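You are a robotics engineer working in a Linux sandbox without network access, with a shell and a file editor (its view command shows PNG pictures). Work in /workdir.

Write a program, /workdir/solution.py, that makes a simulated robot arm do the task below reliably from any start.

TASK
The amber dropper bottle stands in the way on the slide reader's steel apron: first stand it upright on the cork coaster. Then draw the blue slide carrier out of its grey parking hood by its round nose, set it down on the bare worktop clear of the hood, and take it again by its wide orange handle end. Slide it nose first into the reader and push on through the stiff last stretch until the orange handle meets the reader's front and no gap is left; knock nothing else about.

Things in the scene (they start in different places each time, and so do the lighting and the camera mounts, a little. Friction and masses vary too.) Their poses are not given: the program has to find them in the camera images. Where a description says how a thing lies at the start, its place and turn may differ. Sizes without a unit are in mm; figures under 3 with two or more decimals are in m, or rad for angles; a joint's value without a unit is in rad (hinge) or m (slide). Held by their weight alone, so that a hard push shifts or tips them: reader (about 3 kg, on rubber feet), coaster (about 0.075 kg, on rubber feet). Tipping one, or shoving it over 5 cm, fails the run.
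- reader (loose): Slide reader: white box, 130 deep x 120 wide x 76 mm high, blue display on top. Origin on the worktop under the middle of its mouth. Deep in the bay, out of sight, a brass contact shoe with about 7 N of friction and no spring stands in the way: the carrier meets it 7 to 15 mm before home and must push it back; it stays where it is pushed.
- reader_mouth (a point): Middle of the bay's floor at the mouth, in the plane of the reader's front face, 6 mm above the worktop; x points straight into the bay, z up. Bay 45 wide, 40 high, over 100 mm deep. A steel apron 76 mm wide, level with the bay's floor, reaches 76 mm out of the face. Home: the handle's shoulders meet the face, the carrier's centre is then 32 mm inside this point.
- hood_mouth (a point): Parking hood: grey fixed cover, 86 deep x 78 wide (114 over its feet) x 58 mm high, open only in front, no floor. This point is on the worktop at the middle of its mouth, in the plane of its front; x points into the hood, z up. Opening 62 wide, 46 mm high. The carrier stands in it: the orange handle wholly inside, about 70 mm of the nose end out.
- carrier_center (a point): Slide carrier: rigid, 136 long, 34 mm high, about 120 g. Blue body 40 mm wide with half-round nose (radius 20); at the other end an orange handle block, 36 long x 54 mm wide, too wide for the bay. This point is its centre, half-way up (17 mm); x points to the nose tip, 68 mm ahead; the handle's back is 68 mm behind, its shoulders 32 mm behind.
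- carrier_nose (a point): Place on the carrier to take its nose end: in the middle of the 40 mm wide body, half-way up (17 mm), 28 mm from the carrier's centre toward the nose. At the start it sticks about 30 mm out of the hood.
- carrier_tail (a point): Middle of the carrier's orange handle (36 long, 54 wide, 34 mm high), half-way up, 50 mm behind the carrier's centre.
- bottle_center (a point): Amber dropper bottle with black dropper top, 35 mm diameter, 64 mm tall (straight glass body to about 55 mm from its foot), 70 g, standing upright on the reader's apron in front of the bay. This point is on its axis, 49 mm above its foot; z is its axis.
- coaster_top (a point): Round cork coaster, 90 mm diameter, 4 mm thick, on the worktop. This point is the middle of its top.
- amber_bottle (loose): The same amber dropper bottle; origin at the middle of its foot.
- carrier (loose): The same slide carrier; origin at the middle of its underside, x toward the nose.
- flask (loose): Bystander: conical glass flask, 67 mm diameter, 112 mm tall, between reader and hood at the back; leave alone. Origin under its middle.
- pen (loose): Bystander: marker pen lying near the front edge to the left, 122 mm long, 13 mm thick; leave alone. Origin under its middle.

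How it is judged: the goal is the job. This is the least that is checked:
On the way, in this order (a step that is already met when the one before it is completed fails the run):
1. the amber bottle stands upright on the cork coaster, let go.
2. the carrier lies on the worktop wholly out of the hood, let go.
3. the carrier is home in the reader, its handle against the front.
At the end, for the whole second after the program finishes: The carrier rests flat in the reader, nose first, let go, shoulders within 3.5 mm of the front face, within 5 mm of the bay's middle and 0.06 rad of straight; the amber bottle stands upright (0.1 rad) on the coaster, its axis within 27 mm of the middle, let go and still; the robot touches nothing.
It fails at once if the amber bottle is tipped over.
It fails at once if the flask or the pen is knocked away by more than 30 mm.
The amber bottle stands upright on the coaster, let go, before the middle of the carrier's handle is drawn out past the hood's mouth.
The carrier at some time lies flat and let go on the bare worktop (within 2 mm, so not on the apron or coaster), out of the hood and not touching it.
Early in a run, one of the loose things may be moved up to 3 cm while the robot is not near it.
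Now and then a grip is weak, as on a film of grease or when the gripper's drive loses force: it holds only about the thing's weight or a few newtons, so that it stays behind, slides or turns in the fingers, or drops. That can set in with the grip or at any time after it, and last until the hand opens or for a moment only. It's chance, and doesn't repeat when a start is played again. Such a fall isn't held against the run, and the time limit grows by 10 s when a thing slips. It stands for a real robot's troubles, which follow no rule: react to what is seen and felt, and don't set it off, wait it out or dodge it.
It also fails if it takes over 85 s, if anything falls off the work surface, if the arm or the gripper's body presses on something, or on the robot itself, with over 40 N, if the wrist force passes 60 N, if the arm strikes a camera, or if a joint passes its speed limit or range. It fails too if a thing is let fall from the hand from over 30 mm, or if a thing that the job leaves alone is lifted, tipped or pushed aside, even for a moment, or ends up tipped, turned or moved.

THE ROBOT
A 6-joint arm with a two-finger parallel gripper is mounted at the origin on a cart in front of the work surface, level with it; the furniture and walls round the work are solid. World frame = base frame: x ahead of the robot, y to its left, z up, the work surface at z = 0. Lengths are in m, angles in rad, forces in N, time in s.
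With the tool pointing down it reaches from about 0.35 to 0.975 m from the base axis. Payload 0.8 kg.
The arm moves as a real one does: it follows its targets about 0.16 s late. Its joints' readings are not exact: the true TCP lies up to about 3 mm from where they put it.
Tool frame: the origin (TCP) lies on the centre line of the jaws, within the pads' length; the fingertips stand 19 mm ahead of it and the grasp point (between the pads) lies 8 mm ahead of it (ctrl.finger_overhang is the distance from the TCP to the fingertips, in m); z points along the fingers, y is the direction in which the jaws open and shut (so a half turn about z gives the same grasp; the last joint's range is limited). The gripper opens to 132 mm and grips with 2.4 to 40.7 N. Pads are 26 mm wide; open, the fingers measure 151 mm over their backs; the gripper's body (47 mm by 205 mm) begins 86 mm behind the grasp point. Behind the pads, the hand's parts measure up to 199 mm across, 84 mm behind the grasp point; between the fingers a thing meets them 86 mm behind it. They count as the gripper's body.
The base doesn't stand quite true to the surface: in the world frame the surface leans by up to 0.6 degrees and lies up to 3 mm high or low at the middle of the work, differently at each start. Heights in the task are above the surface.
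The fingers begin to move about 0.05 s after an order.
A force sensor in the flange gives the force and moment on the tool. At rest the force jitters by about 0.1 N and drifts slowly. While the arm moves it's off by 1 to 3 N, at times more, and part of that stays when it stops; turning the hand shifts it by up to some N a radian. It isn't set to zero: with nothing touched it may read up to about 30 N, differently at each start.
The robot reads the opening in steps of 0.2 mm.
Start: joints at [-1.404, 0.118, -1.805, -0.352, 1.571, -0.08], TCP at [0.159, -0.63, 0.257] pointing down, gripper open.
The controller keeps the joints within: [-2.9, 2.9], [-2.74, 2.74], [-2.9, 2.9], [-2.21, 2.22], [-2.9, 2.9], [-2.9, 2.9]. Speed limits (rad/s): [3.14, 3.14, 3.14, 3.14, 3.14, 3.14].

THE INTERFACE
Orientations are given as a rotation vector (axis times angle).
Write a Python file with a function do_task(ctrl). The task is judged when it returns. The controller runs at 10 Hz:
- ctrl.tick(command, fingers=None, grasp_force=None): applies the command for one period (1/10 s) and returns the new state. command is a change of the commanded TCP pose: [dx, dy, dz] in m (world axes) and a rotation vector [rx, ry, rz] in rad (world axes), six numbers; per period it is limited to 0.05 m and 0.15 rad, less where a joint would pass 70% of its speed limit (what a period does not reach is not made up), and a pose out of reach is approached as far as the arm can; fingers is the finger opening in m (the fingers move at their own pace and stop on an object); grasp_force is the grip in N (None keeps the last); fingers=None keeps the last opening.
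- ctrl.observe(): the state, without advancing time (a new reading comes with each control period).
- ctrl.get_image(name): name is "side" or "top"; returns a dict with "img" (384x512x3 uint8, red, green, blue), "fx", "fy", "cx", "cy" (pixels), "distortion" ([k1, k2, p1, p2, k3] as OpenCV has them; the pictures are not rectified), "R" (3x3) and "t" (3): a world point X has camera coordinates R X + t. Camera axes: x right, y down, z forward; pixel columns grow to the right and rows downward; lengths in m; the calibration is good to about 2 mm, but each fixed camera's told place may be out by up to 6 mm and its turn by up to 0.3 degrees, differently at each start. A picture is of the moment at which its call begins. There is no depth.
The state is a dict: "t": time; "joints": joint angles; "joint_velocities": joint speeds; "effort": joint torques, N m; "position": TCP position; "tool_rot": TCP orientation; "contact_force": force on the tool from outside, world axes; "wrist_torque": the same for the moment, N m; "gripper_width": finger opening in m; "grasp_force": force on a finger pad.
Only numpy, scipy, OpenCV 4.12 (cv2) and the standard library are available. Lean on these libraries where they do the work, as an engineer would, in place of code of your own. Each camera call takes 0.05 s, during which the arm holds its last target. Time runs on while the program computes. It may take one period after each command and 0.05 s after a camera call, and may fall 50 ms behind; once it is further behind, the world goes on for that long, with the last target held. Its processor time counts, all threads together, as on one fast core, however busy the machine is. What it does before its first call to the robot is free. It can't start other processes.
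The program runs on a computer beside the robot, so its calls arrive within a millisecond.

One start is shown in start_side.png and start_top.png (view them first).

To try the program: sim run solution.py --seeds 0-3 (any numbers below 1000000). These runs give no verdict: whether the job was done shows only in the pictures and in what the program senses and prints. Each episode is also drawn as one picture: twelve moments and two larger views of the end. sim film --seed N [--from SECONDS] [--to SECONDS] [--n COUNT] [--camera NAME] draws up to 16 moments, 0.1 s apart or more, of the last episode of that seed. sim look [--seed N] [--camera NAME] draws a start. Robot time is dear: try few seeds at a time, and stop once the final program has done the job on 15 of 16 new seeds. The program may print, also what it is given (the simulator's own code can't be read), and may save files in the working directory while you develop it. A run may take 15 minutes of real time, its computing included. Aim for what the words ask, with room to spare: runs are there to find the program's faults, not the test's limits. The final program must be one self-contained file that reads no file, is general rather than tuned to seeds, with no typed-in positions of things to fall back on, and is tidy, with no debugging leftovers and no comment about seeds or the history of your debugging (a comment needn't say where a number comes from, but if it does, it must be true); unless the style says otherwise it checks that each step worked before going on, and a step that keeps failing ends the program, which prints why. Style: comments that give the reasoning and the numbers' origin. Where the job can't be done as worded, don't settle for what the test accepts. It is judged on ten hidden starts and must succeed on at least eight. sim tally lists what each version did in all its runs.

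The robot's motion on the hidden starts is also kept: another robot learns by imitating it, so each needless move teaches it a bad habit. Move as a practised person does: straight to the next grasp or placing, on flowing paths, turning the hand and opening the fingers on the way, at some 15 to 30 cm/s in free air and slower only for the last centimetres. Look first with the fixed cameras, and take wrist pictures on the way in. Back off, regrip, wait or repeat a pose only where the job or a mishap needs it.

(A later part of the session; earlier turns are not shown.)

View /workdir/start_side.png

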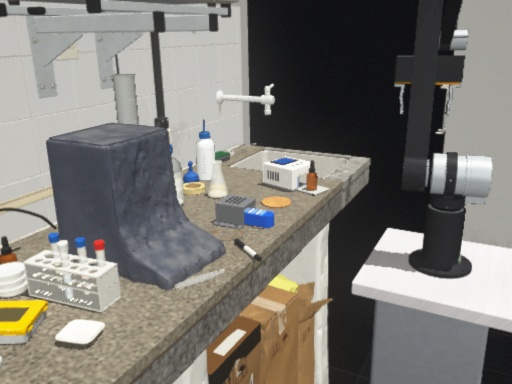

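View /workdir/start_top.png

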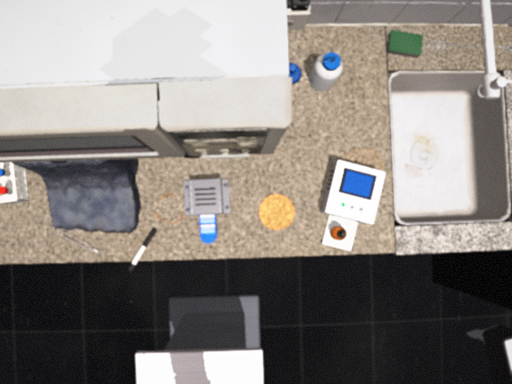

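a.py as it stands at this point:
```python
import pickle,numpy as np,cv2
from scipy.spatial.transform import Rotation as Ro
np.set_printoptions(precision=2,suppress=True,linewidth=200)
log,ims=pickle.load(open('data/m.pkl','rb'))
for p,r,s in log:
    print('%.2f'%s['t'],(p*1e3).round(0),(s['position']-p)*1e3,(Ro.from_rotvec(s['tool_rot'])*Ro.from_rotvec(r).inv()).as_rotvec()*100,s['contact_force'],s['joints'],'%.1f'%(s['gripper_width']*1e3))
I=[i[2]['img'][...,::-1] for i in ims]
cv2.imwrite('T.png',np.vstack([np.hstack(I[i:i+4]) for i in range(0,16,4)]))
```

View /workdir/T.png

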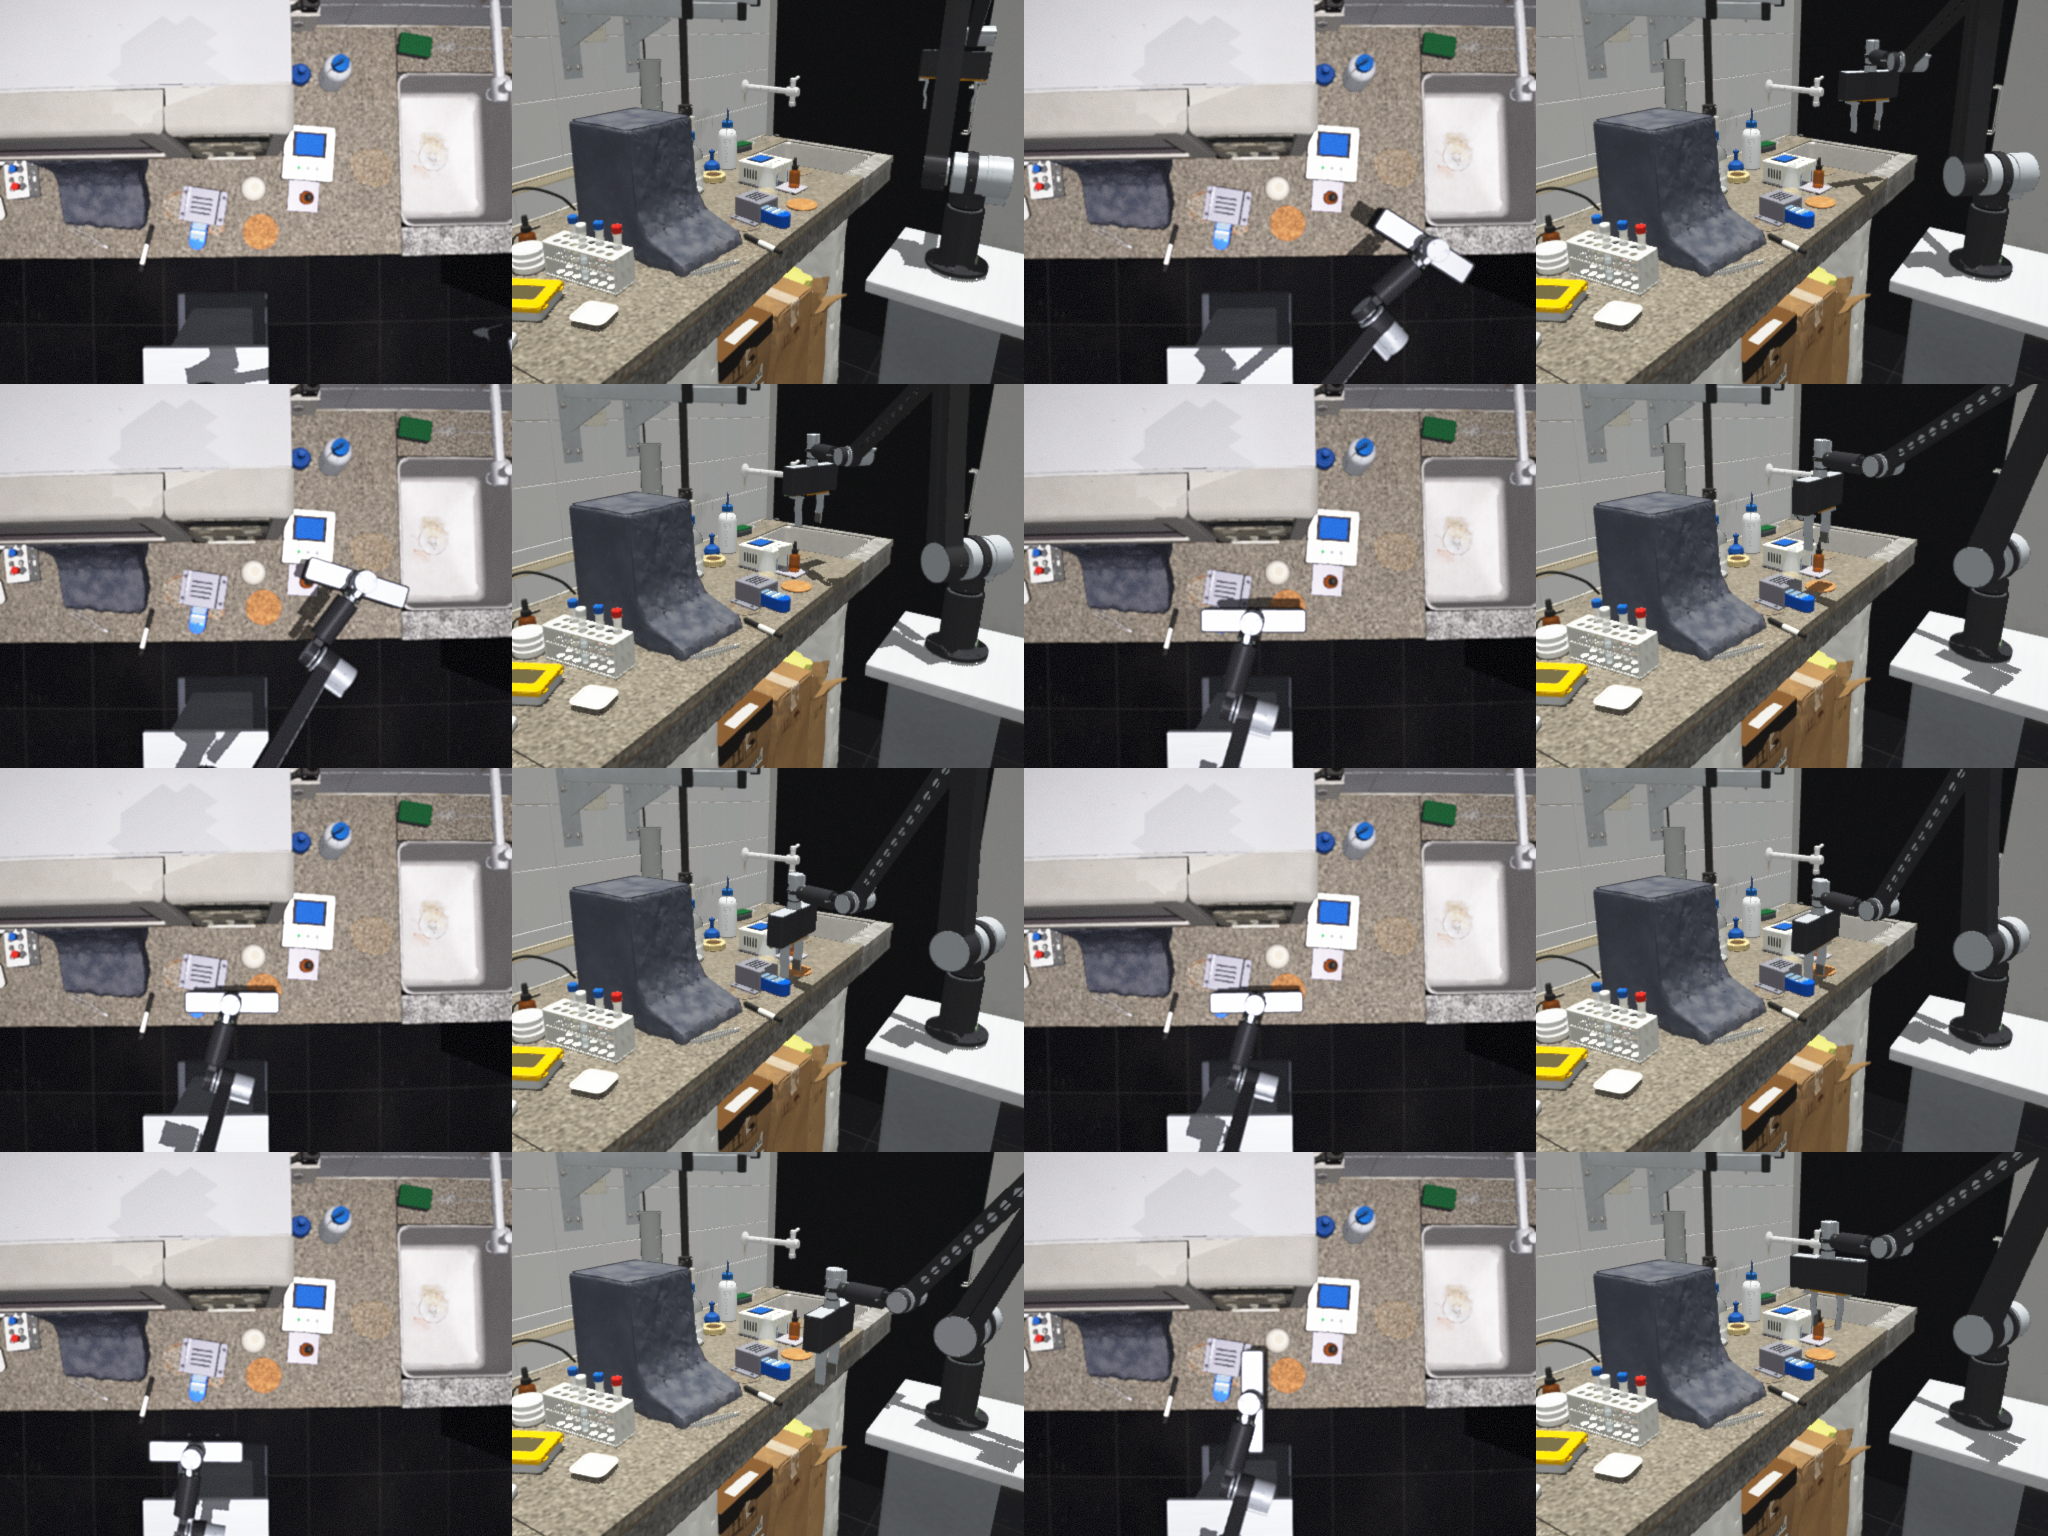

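```bash
cd /workdir; cat > z.py <<'E'
import pickle,glob,cv2,numpy as np
log,ims=pickle.load(open('data/m.pkl','rb'))
def Z(i,x,y,w,h,k): return cv2.resize(ims[i][2]['img'][y:y+h,x:x+w,::-1],None,fx=k,fy=k,interpolation=cv2.INTER_CUBIC)
r1=np.hstack([Z(0,170,115,180,140,5),Z(4,270,150,180,140,5)])
r2=np.hstack([Z(6,160,180,180,140,5),Z(15,270,90,90,70,10)])
r3=np.hstack([Z(13,270,160,90,70,10),Z(1,230,140,90,70,10)])
cv2.imwrite('T.png',np.vstack([r1,r2,r3]))
T=[]
for f in sorted(glob.glob('data/p*.pkl')):
    im=pickle.load(open(f,'rb'))['top']['img'][120:280,150:400].astype(np.float32)
    r,g,b=cv2.split(im)
    T.append(np.hstack([128+600*(b-r)/(b+r+20),im.min(2),400*(r-g)/(r+g+20)+60]))
cv2.imwrite('S.png',cv2.resize(np.clip(np.vstack(T[:6]),0,255).astype(np.uint8),None,fx=2.2,fy=2.2))
E
python3 z.py
```

View /workdir/T.png

View /workdir/S.png

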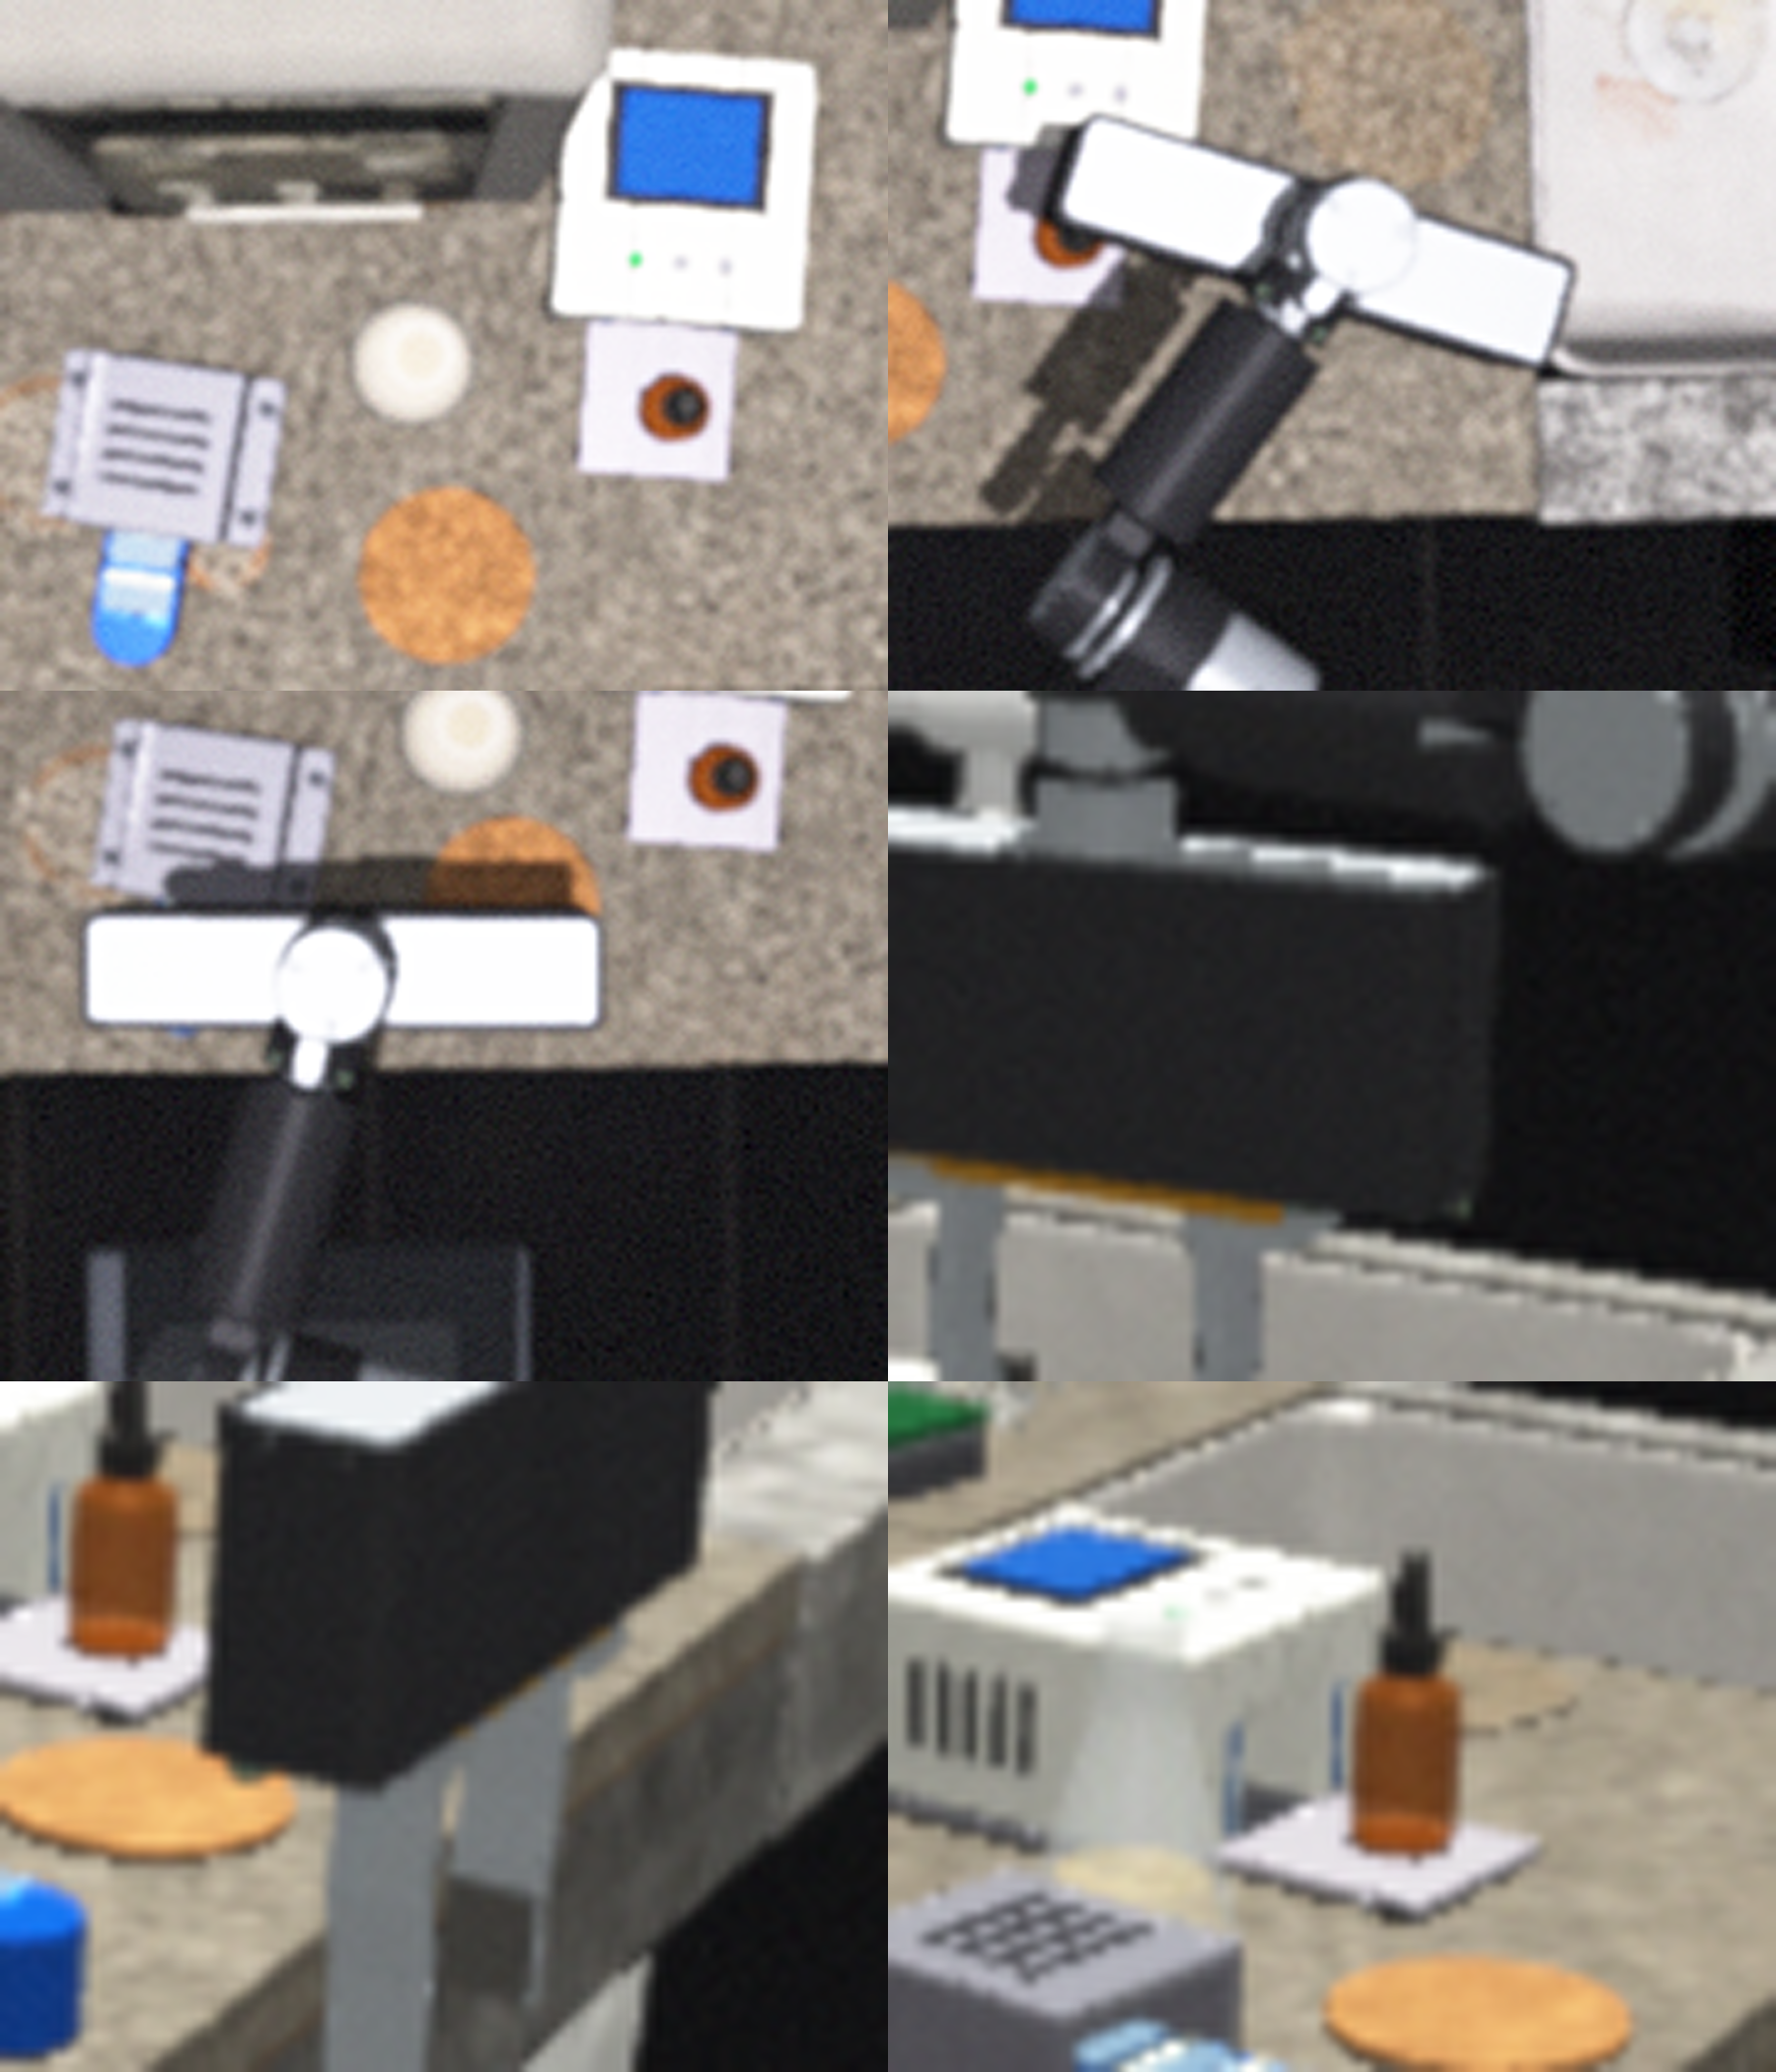

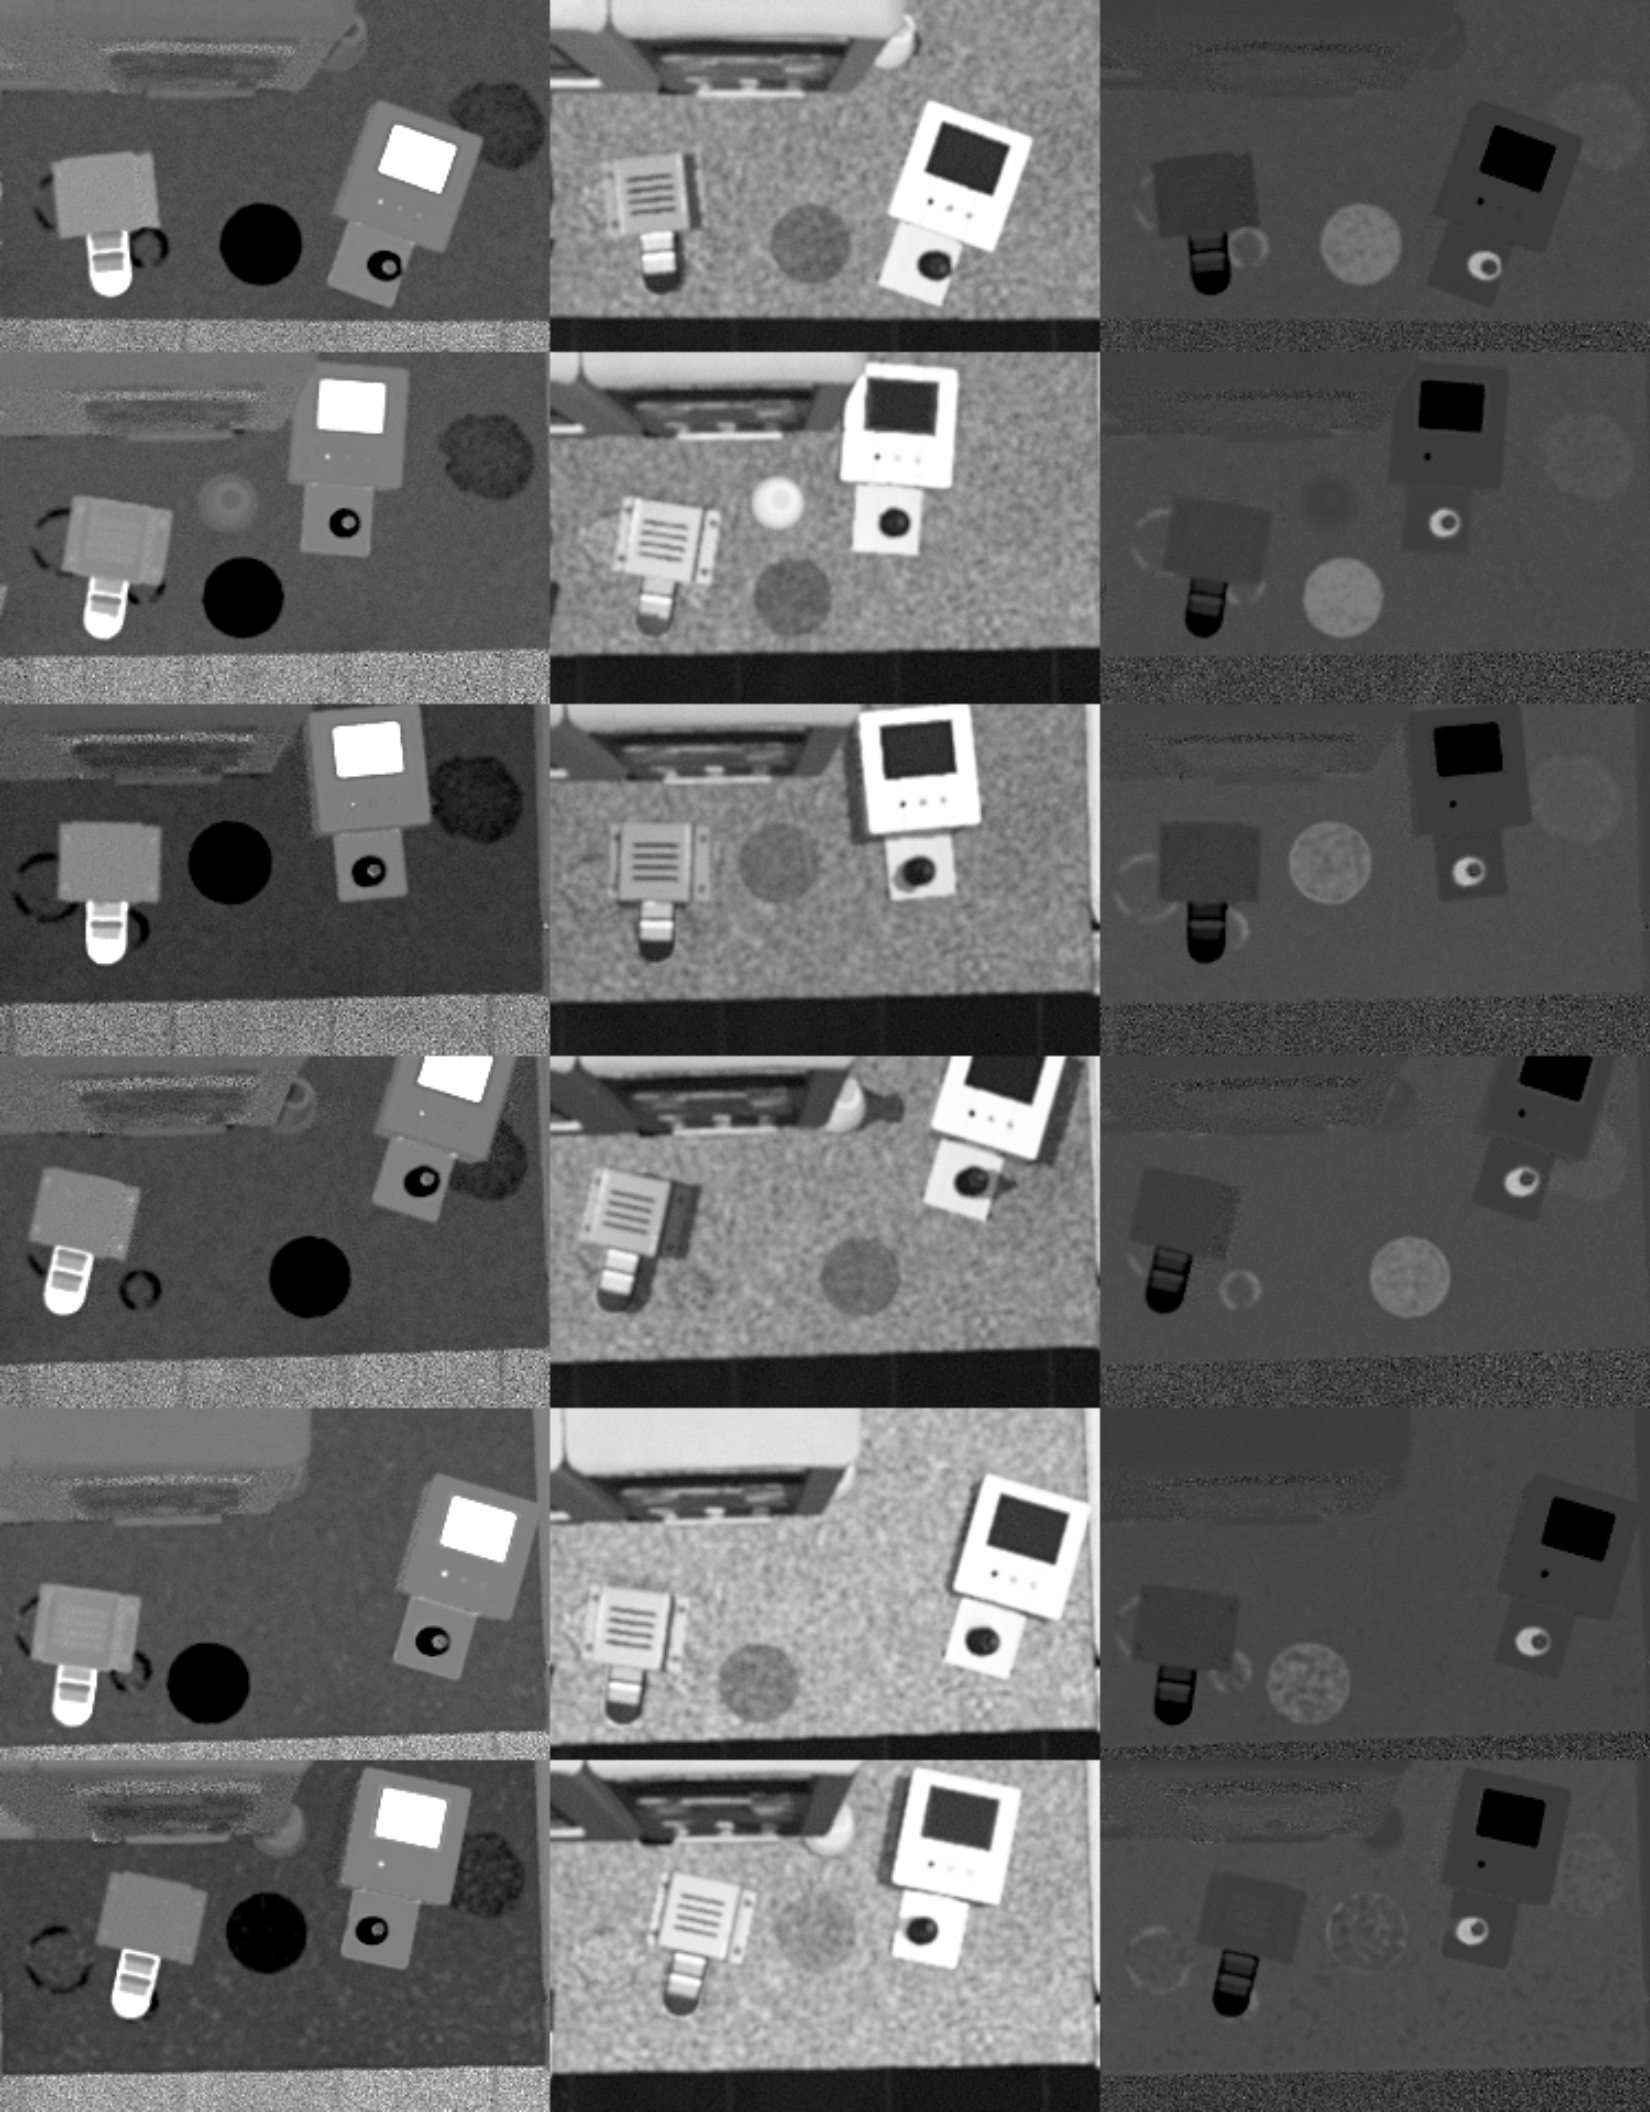

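```bash
cd /workdir; mkdir -p src; cat > src/1_vision.py <<'E'
# ------------------------------------------------------------------ plane geometry
# A pose is (x, y, yaw); a hand pose is (x, y, z, yaw), z being the height of the TCP.

def wrap(angle):
    return (angle + np.pi) % (2 * np.pi) - np.pi


def heading(yaw):
    return np.stack([np.cos(yaw), np.sin(yaw)], -1)


def turned(points, yaw):
    c, s, x, y = np.cos(yaw), np.sin(yaw), points[..., 0], points[..., 1]
    return np.stack([c * x - s * y, s * x + c * y], -1)


def to_world(pose, points):
    return turned(np.asarray(points, float), pose[2]) + pose[:2]


def to_local(pose, points):
    return turned(np.asarray(points, float) - pose[:2], -pose[2])


def ahead(pose, distance, turn=0.0):
    """The pose (or poses) moved along its own x axis, then turned."""
    pose = np.array(pose, float)
    pose[..., :2] += distance * heading(pose[..., 2])
    pose[..., 2] += turn
    return pose


def at_height(pose, z):
    return np.array([pose[0], pose[1], z, pose[-1]])


def flat(hand):
    return np.asarray(hand)[..., [0, 1, 3]]


def box(x0, x1, half_width):
    return np.array([[x0, -half_width], [x1, -half_width], [x1, half_width], [x0, half_width]])


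def disc(radius, count=24):
    return radius * heading(np.linspace(0, 2 * np.pi, count, endpoint=False))


def prism(outline, z0, z1):
    return np.vstack([np.c_[outline, np.full(len(outline), z)] for z in (z0, z1)])


# ------------------------------------------------------------------ outlines seen from above
# An outline is a table of edge points: x, y, outward normal, the wall's bottom and top height,
# the colour channel in which the edge shows, and the step to expect from outside to inside
# (the steps are a fraction of those measured in pictures, so that dim light still passes).
COOL, RED, WHITE = range(3)
EDGE_SPACING = 0.004


def edge_line(a, b, z, channel, step):
    """Edge from a to b, with the inside on its left."""
    a, b = np.array(a, float), np.array(b, float)
    length = np.linalg.norm(b - a)
    count = int(length / EDGE_SPACING)
    # The last 3 mm are left out: the blur rounds the corners.
    points = a + np.linspace(0.003, length - 0.003, count)[:, None] * (b - a) / length
    normal = turned((b - a) / length, -np.pi / 2)
    return np.c_[points, np.tile([*normal, *z, channel, step], (count, 1))]


def edge_chain(corners, *style):
    return np.vstack([edge_line(a, b, *style) for a, b in zip(corners, corners[1:])])


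def edge_box(x0, x1, half_width, *style):
    corners = box(x0, x1, half_width)
    return edge_chain([*corners, corners[0]], *style)


def edge_arc(x, radius, half_angle, z, channel, step):
    count = int(2 * half_angle * radius / EDGE_SPACING)
    normals = heading(((np.arange(count) + 0.5) / count * 2 - 1) * half_angle)
    return np.c_[radius * normals + [x, 0], normals, np.tile([*z, channel, step], (count, 1))]


def both_sides(edges):
    return np.vstack([edges, edges * [1, -1, 1, -1, 1, 1, 1, 1]])


BLUE_WALL = (0, CARRIER_HEIGHT), COOL, 0.10
ORANGE_WALL = (0, CARRIER_HEIGHT), COOL, -0.10
NOSE_EDGES = np.vstack([edge_arc(0.048, 0.020, np.pi / 2, *BLUE_WALL),
                        both_sides(edge_line((0.004, -0.020), (0.051, -0.020), *BLUE_WALL))])
CARRIER_EDGES = np.vstack([
    NOSE_EDGES, both_sides(edge_line((-0.030, -0.020), (0.007, -0.020), *BLUE_WALL)),
    edge_chain([(-0.032, 0.027), (-0.068, 0.027), (-0.068, -0.027), (-0.032, -0.027)], *ORANGE_WALL)])
HOOD_EDGES = np.vstack([
    both_sides(edge_chain([(0, -0.038), (0, -0.057), (0.086, -0.057), (0.086, -0.038)],
                          (0, 0.003), COOL, 0.03)),
    edge_line((0.086, -0.036), (0.086, 0.036), (0, HOOD_HEIGHT), COOL, 0.03)])
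READER_EDGES = np.vstack([
    edge_box(*DISPLAY, (READER_HEIGHT, READER_HEIGHT), COOL, 0.15),
    edge_chain([(-0.012, 0.038), (-0.076, 0.038), (-0.076, -0.038), (-0.012, -0.038)],
               (APRON_HEIGHT, APRON_HEIGHT), COOL, 0.03)])
COASTER_EDGES = edge_arc(0, COASTER_RADIUS, np.pi, (0, COASTER_HEIGHT), COOL, -0.06)
BOTTLE_EDGES = edge_arc(0, BOTTLE_RADIUS, np.pi, (0.005, 0.058), RED, 0.06)
# The two wings of the white plate on top of the hand; the wrist hides its middle.
PLATE_EDGES = both_sides(edge_chain(
    [(PLATE[0], 0.045), PLATE, (-PLATE[0], PLATE[1]), (-PLATE[0], 0.045)], (0, 0), WHITE, 0.15))


class Picture:
    """One camera picture, with its calibration and the channels that the fits use."""

    def __init__(self, shot):
        self.K = np.array([[shot["fx"], 0, shot["cx"]], [0, shot["fy"], shot["cy"]], [0, 0, 1]])
        self.distortion = np.array(shot["distortion"], float)
        self.R, self.t = np.array(shot["R"], float), np.array(shot["t"], float)
        self.eye = -self.R.T @ self.t
        r, g, b = cv2.split(shot["img"].astype(np.float32))
        # Colour ratios cancel the worktop's speckle, shadows and the lamps' strength;
        # the 20 keeps them quiet in the dark.
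        self.channels = cv2.merge([(b - r) / (b + r + 20), (r - g) / (r + g + 20),
                                   np.minimum(np.minimum(r, g), b) / 255])
        self.hidden = np.zeros(r.shape, np.uint8)

    def project(self, points):
        pixels, _ = cv2.projectPoints(np.reshape(points, (-1, 3)), cv2.Rodrigues(self.R)[0], self.t,
                                      self.K, self.distortion)
        return pixels.reshape(*np.shape(points)[:-1], 2)

    def hide(self, corners):
        """Mark what lies behind a convex solid as not to be trusted."""
        hull = cv2.convexHull(self.project(corners).round().astype(np.int32))
        cv2.fillConvexPoly(self.hidden, hull, 1)

    def resample(self, origin, row_step, column_step, shape):
        """Channels and hidden mask on a plane grid: origin + row * row_step + column * column_step."""
        grid_to_ray = np.c_[self.R @ column_step, self.R @ row_step, self.R @ origin + self.t]
        maps = cv2.initUndistortRectifyMap(self.K, self.distortion, np.linalg.inv(grid_to_ray),
                                           np.eye(3), shape[::-1], cv2.CV_32FC1)
        return (cv2.remap(self.channels, *maps, cv2.INTER_LINEAR),
                cv2.remap(self.hidden, *maps, cv2.INTER_NEAREST, borderValue=1) > 0)

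    def plan(self, z):
        """The picture as a plan of the level z, on the cells of the map."""
        return self.resample([*MAP_ORIGIN, z], [CELL, 0, 0], [0, CELL, 0], MAP_SHAPE)

    def blobs(self, z, test, least_area):
        """Centre, direction of the long side, length and width of the patches that pass a test."""
        channels, hidden = self.plan(z)
        mask = (test(channels) & ~hidden).astype(np.uint8)
        mask = cv2.morphologyEx(mask, cv2.MORPH_CLOSE, np.ones((3, 3), np.uint8))
        for contour in cv2.findContours(mask, cv2.RETR_EXTERNAL, cv2.CHAIN_APPROX_SIMPLE)[0]:
            if cv2.contourArea(contour) * CELL ** 2 > least_area:
                centre, (a, b), degrees = cv2.minAreaRect(np.ascontiguousarray(contour[..., ::-1]))
                yaw = np.radians(degrees) + (np.pi / 2 if b > a else 0)
                yield np.array([*(MAP_ORIGIN + np.array(centre) * CELL), yaw]), max(a, b) * CELL, min(a, b) * CELL

    def fit(self, edges, guess, z=0.0, reaches=(0.010, 0.005, 0.004)):
        """Move an outline, standing at height z, on to the nearest colour edges."""
        pose, swell = np.array(guess, float), 0.0
        rows, channel, step = np.arange(len(edges)), edges[:, 6].astype(int), edges[:, 7]
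        for reach in reaches:
            points, normals = to_world(pose, edges[:, :2]), turned(edges[:, 2:4], pose[2])
            # A wall that faces the camera ends the silhouette at its foot, any other at its top.
            facing = np.sum(normals * (self.eye[:2] - points), 1) > 0
            height = z + np.where(facing, edges[:, 4], edges[:, 5])
            pixel, next_mm = self.project(np.stack([np.c_[points + d * normals, height] for d in (0, 0.001)]))
            mm = np.arange(-round(reach * 1000) - 2, round(reach * 1000) + 3)
            across = (pixel[:, None] + mm[:, None] * (next_mm - pixel)[:, None]).astype(np.float32)
            profile = cv2.remap(self.channels, across, None, cv2.INTER_CUBIC)[rows, :, channel]
            covered = cv2.remap(self.hidden, across, None, cv2.INTER_NEAREST, borderValue=1)
            seen = ~covered[:, np.abs(mm) <= 3].any(1)
            # The edge is the middle of the steepest step, taken over 4 mm (the blur's width).
            drop = (profile[:, :-4] - profile[:, 4:]) / step[:, None] * (covered[:, 2:-2] == 0)
            peak, where = drop.max(1), mm[2:-2]
            crest = np.maximum(drop - 0.6 * peak[:, None], 0) * (np.abs(where - where[drop.argmax(1), None]) <= 3)
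            miss = 0.001 * (crest @ where) / (crest.sum(1) + 1e-9)
            found = seen & (peak > 1)
            # Unknowns: shift, turn and a common swell of the outline (blur favours the brighter side).
            lever = turned(points - pose[:2], np.pi / 2)
            slopes = np.c_[normals, np.sum(lever * normals, 1), np.ones(len(edges))]
            change = np.array([0, 0, 0, swell])
            for _ in range(4):
                weight = found / (1 + ((miss - slopes @ change) / (reach / 4)) ** 2)
                # The damping leaves alone what the visible edges don't determine.
                normal_matrix = slopes.T @ (weight[:, None] * slopes) + np.diag([0.05, 0.05, 1e-4, 2.0])
                change = np.linalg.solve(normal_matrix, slopes.T @ (weight * miss))
            pose, swell = pose + change[:3], change[3]
        agree = found & (np.abs(miss - slopes @ change) < 0.0015) & (abs(swell) < 0.003)
        return Fit(pose, agree.sum() / max(seen.sum(), 1), seen.mean())

    def best_fit(self, edges, guesses, z=0.0, least_seen=0.3):
        """The pose with most of its outline confirmed, or None if no guess leads to a sound fit."""
        fits = [self.fit(edges, guess, z) for guess in guesses]
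        fits = [fit for fit in fits if fit.sound(least_seen)]
        return max(fits, key=lambda fit: fit.support ** 2 * fit.seen).pose if fits else None


class Fit(NamedTuple):
    pose: np.ndarray
    support: float  # share of the visible outline that lies on an edge
    seen: float     # share of the outline that is visible

    def sound(self, least_seen=0.3):
        return self.support > 0.65 and self.seen > least_seen


E
cat > meas.py <<'E'
import pickle,glob,cv2,numpy as np
from typing import NamedTuple
from scipy.spatial.transform import Rotation as Ro
from scipy.optimize import least_squares
np.set_printoptions(precision=2,suppress=True,linewidth=200)
CARRIER_HEIGHT=.034;HOOD_HEIGHT=.058;READER_HEIGHT=.076;APRON_HEIGHT=.006;COASTER_RADIUS=.045;COASTER_HEIGHT=.004;BOTTLE_RADIUS=.0175
DISPLAY=(.055,.11,.036);PLATE=(.021,.1)
CELL=.002;MAP_ORIGIN=np.array([.25,-.6]);MAP_SHAPE=(280,460)
exec(open('src/1_vision.py').read())
for f in sorted(glob.glob('data/p*.pkl')):
    P=Picture(pickle.load(open(f,'rb'))['top'])
    B=[b for b in P.blobs(.076,lambda c:(c[...,0]>.25),.0015)]
    print([ (b[0],round(b[1],3),round(b[2],3)) for b in B])
    d=[b for b in B if b[2]>.045][0]
    yaw=wrap(2*(d[0][2]+np.pi/2))/2
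    fd=P.fit(edge_box(-.026,.026,.035,(.076,.076),COOL,.15),[*d[0][:2],yaw])
    ap=edge_chain([(-0.012, 0.038), (-0.076, 0.038), (-0.076, -0.038), (-0.012, -0.038)],(.006,.006), COOL, 0.03)
    fa=P.fit(ap,ahead(fd.pose,-.082),reaches=(.012,.008,.004,.004))
    ft=P.fit(edge_box(0,.13,.06,(0.005,.076),COOL,.03)[:],ahead(fd.pose,-.082),reaches=(.012,.008,.004,.004))
    print('   ',to_local(fa.pose,fd.pose[:2])*1e3,to_local(ft.pose,fd.pose[:2])*1e3,np.array([fd.pose[2],fa.pose[2],ft.pose[2]])*100,np.array([fd.support,fa.support,ft.support]))
log,ims=pickle.load(open('data/m.pkl','rb'))
for h in(.15,.16,.17,.18):
  print(h)
  for n,s,c in ims[2::2]:
    P=Picture(c);R=Ro.from_rotvec(s['tool_rot']).as_matrix();p=s['position']-h*R[:,2];yaw=np.arctan2(R[1,0],R[0,0])
    f=P.fit(PLATE_EDGES,[p[0],p[1],yaw],p[2],reaches=(.014,.008,.004,.004))
    e=[P.fit(PLATE_EDGES[PLATE_EDGES[:,1]*k>0],f.pose,p[2]).pose[:2] for k in (1,-1)]
    print(p,(f.pose[:2]-p[:2])*1e3,'%.3f %.2f'%(f.pose[2]-yaw,f.support),to_local(f.pose,np.array(e)).ravel()*1e3)
E
python3 meas.py
```

```text
[(array([ 0.56, -0.32,  1.23]), 0.071, 0.054)]
    [85.62 -1.3 ] [84.79 -0.05] [-34.47 -34.41 -34.92] [1.   0.96 0.82]
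[(array([ 0.65, -0.27,  1.49]), 0.07, 0.053)]
    [85.06 -0.75] [84.61  0.36] [-8.52 -8.64 -8.86] [1.   1.   0.68]
[(array([ 0.65, -0.29,  1.64]), 0.071, 0.054)]
    [85.27 -0.63] [84.42 -0.2 ] [7.59 7.67 7.67] [1.   1.   0.72]
[(array([ 0.7 , -0.39,  1.25]), 0.071, 0.053)]
    [85.85 -1.72] [85.48  0.14] [-33.19 -32.62 -32.94] [1.   1.   0.71]
[(array([ 0.6 , -0.41,  1.26]), 0.072, 0.054)]
    [85.58 -0.81] [84.52  0.61] [-31.76 -31.47 -31.9 ] [1.   1.   0.75]
[(array([ 0.66, -0.34,  1.34]), 0.07, 0.054)]
    [85.27 -0.38] [83.54  1.55] [-22.58 -22.84 -22.71] [1.   1.   0.77]
[(array([ 0.63, -0.27,  1.39]), 0.069, 0.052)]
    [85.88 -0.09] [84.83  0.25] [-17.84 -17.96 -17.59] [1.   1.   0.81]
[(array([ 0.58, -0.35,  1.33]), 0.071, 0.054)]
    [84.61 -2.17] [84.49 -0.29] [-24.51 -24.29 -24.84] [1.   1.   0.77]
0.15
[ 0.42 -0.4   0.34] [-2.5  -8.87] -0.010 0.79 [-0.13  1.65 -0.52 -2.25]
[ 0.52 -0.33  0.31] [-1.28 -8.02] -0.007 0.88 [ 0.34  2.9   0.01 -0.87]
[ 0.45 -0.08  0.31] [-1.69 -3.56] -0.011 0.89 [-0.03  1.35 -0.23 -1.63]
[ 0.45 -0.08  0.19] [-1.88 -4.5 ] -0.011 1.00 [ 0.25  1.2   0.15 -1.04]
[ 0.45 -0.08  0.17] [-1.97 -4.52] -0.010 0.99 [ 0.43  1.23 -0.01 -1.2 ]
[0.31 0.   0.19] [-4.25 -2.87] -0.012 0.89 [-0.06  1.06 -0.04 -1.74]
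[ 0.42 -0.08  0.28] [-1.2  -3.85] -0.012 0.68 [-0.17  0.75  0.43 -3.1 ]
[ 0.52 -0.33  0.29] [-0.17 -7.39] -0.011 0.97 [ 0.33  1.5  -0.03 -1.09]
0.16
[ 0.42 -0.4   0.35] [-1.67 -6.4 ] -0.010 1.00 [-0.2   1.   -0.57 -1.32]
[ 0.52 -0.33  0.32] [-1.14 -5.55] -0.007 0.94 [ 0.5   1.39 -0.06 -0.82]
[ 0.45 -0.08  0.32] [-1.08 -4.25] -0.011 1.00 [-0.    0.85 -0.31 -0.69]
[ 0.45 -0.08  0.2 ] [-1.26 -4.85] -0.011 1.00 [ 0.25  0.43  0.14 -0.41]
[ 0.45 -0.08  0.18] [-1.27 -4.92] -0.010 1.00 [ 0.4   0.52 -0.02 -0.49]
[0.31 0.   0.2 ] [-2.49 -4.24] -0.012 1.00 [-0.07  0.68 -0.05 -0.79]
[ 0.42 -0.08  0.29] [-1.61 -4.44] -0.012 0.78 [-0.1   0.99  0.33 -1.22]
[ 0.52 -0.33  0.3 ] [-0.72 -5.32] -0.011 1.00 [ 0.3   0.77 -0.02 -0.28]
0.17
[ 0.42 -0.4   0.36] [-0.81 -3.8 ] -0.010 1.00 [-0.29  0.21 -0.47 -0.48]
[ 0.52 -0.33  0.33] [-1.1  -3.44] -0.007 0.97 [ 0.53  0.29 -0.07 -0.39]
[ 0.45 -0.08  0.33] [-0.44 -4.73] -0.011 0.99 [ 0.09  0.12 -0.37  0.01]
[ 0.45 -0.08  0.21] [-0.67 -5.26] -0.011 1.00 [ 0.19 -0.3   0.18  0.26]
[ 0.45 -0.08  0.19] [-0.59 -5.36] -0.010 1.00 [ 0.34 -0.15 -0.05  0.19]
[0.31 0.   0.21] [-0.72 -5.41] -0.013 1.00 [-0.07  0.08 -0.03 -0.06]
[ 0.42 -0.08  0.3 ] [-1.2  -5.16] -0.011 0.76 [-0.19  0.4   0.04 -0.14]
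[ 0.52 -0.34  0.31] [-1.27 -3.31] -0.011 1.00 [0.33 0.02 0.04 0.44]
0.18
[ 0.42 -0.4   0.37] [ 0.08 -1.17] -0.010 1.00 [-0.37 -0.56 -0.42  0.31]
[ 0.52 -0.33  0.34] [-1.18 -1.62] -0.007 0.96 [ 0.56 -0.44  0.04  0.36]
[ 0.45 -0.08  0.34] [ 0.23 -5.19] -0.011 0.96 [ 0.14 -0.66 -0.36  0.8 ]
[ 0.45 -0.08  0.22] [-0.11 -5.69] -0.011 0.96 [ 0.11 -0.96  0.18  0.95]
[ 0.45 -0.08  0.2 ] [ 0.07 -5.81] -0.010 0.94 [ 0.3  -0.71 -0.1   0.87]
[0.31 0.   0.22] [ 1.06 -6.52] -0.013 0.99 [-0.06 -0.6   0.    0.64]
[ 0.42 -0.08  0.31] [-0.69 -5.97] -0.010 0.76 [-0.47 -0.31 -0.28  0.82]
[ 0.52 -0.34  0.32] [-1.79 -1.36] -0.011 0.92 [ 0.23 -0.76 -0.09  1.09]
```

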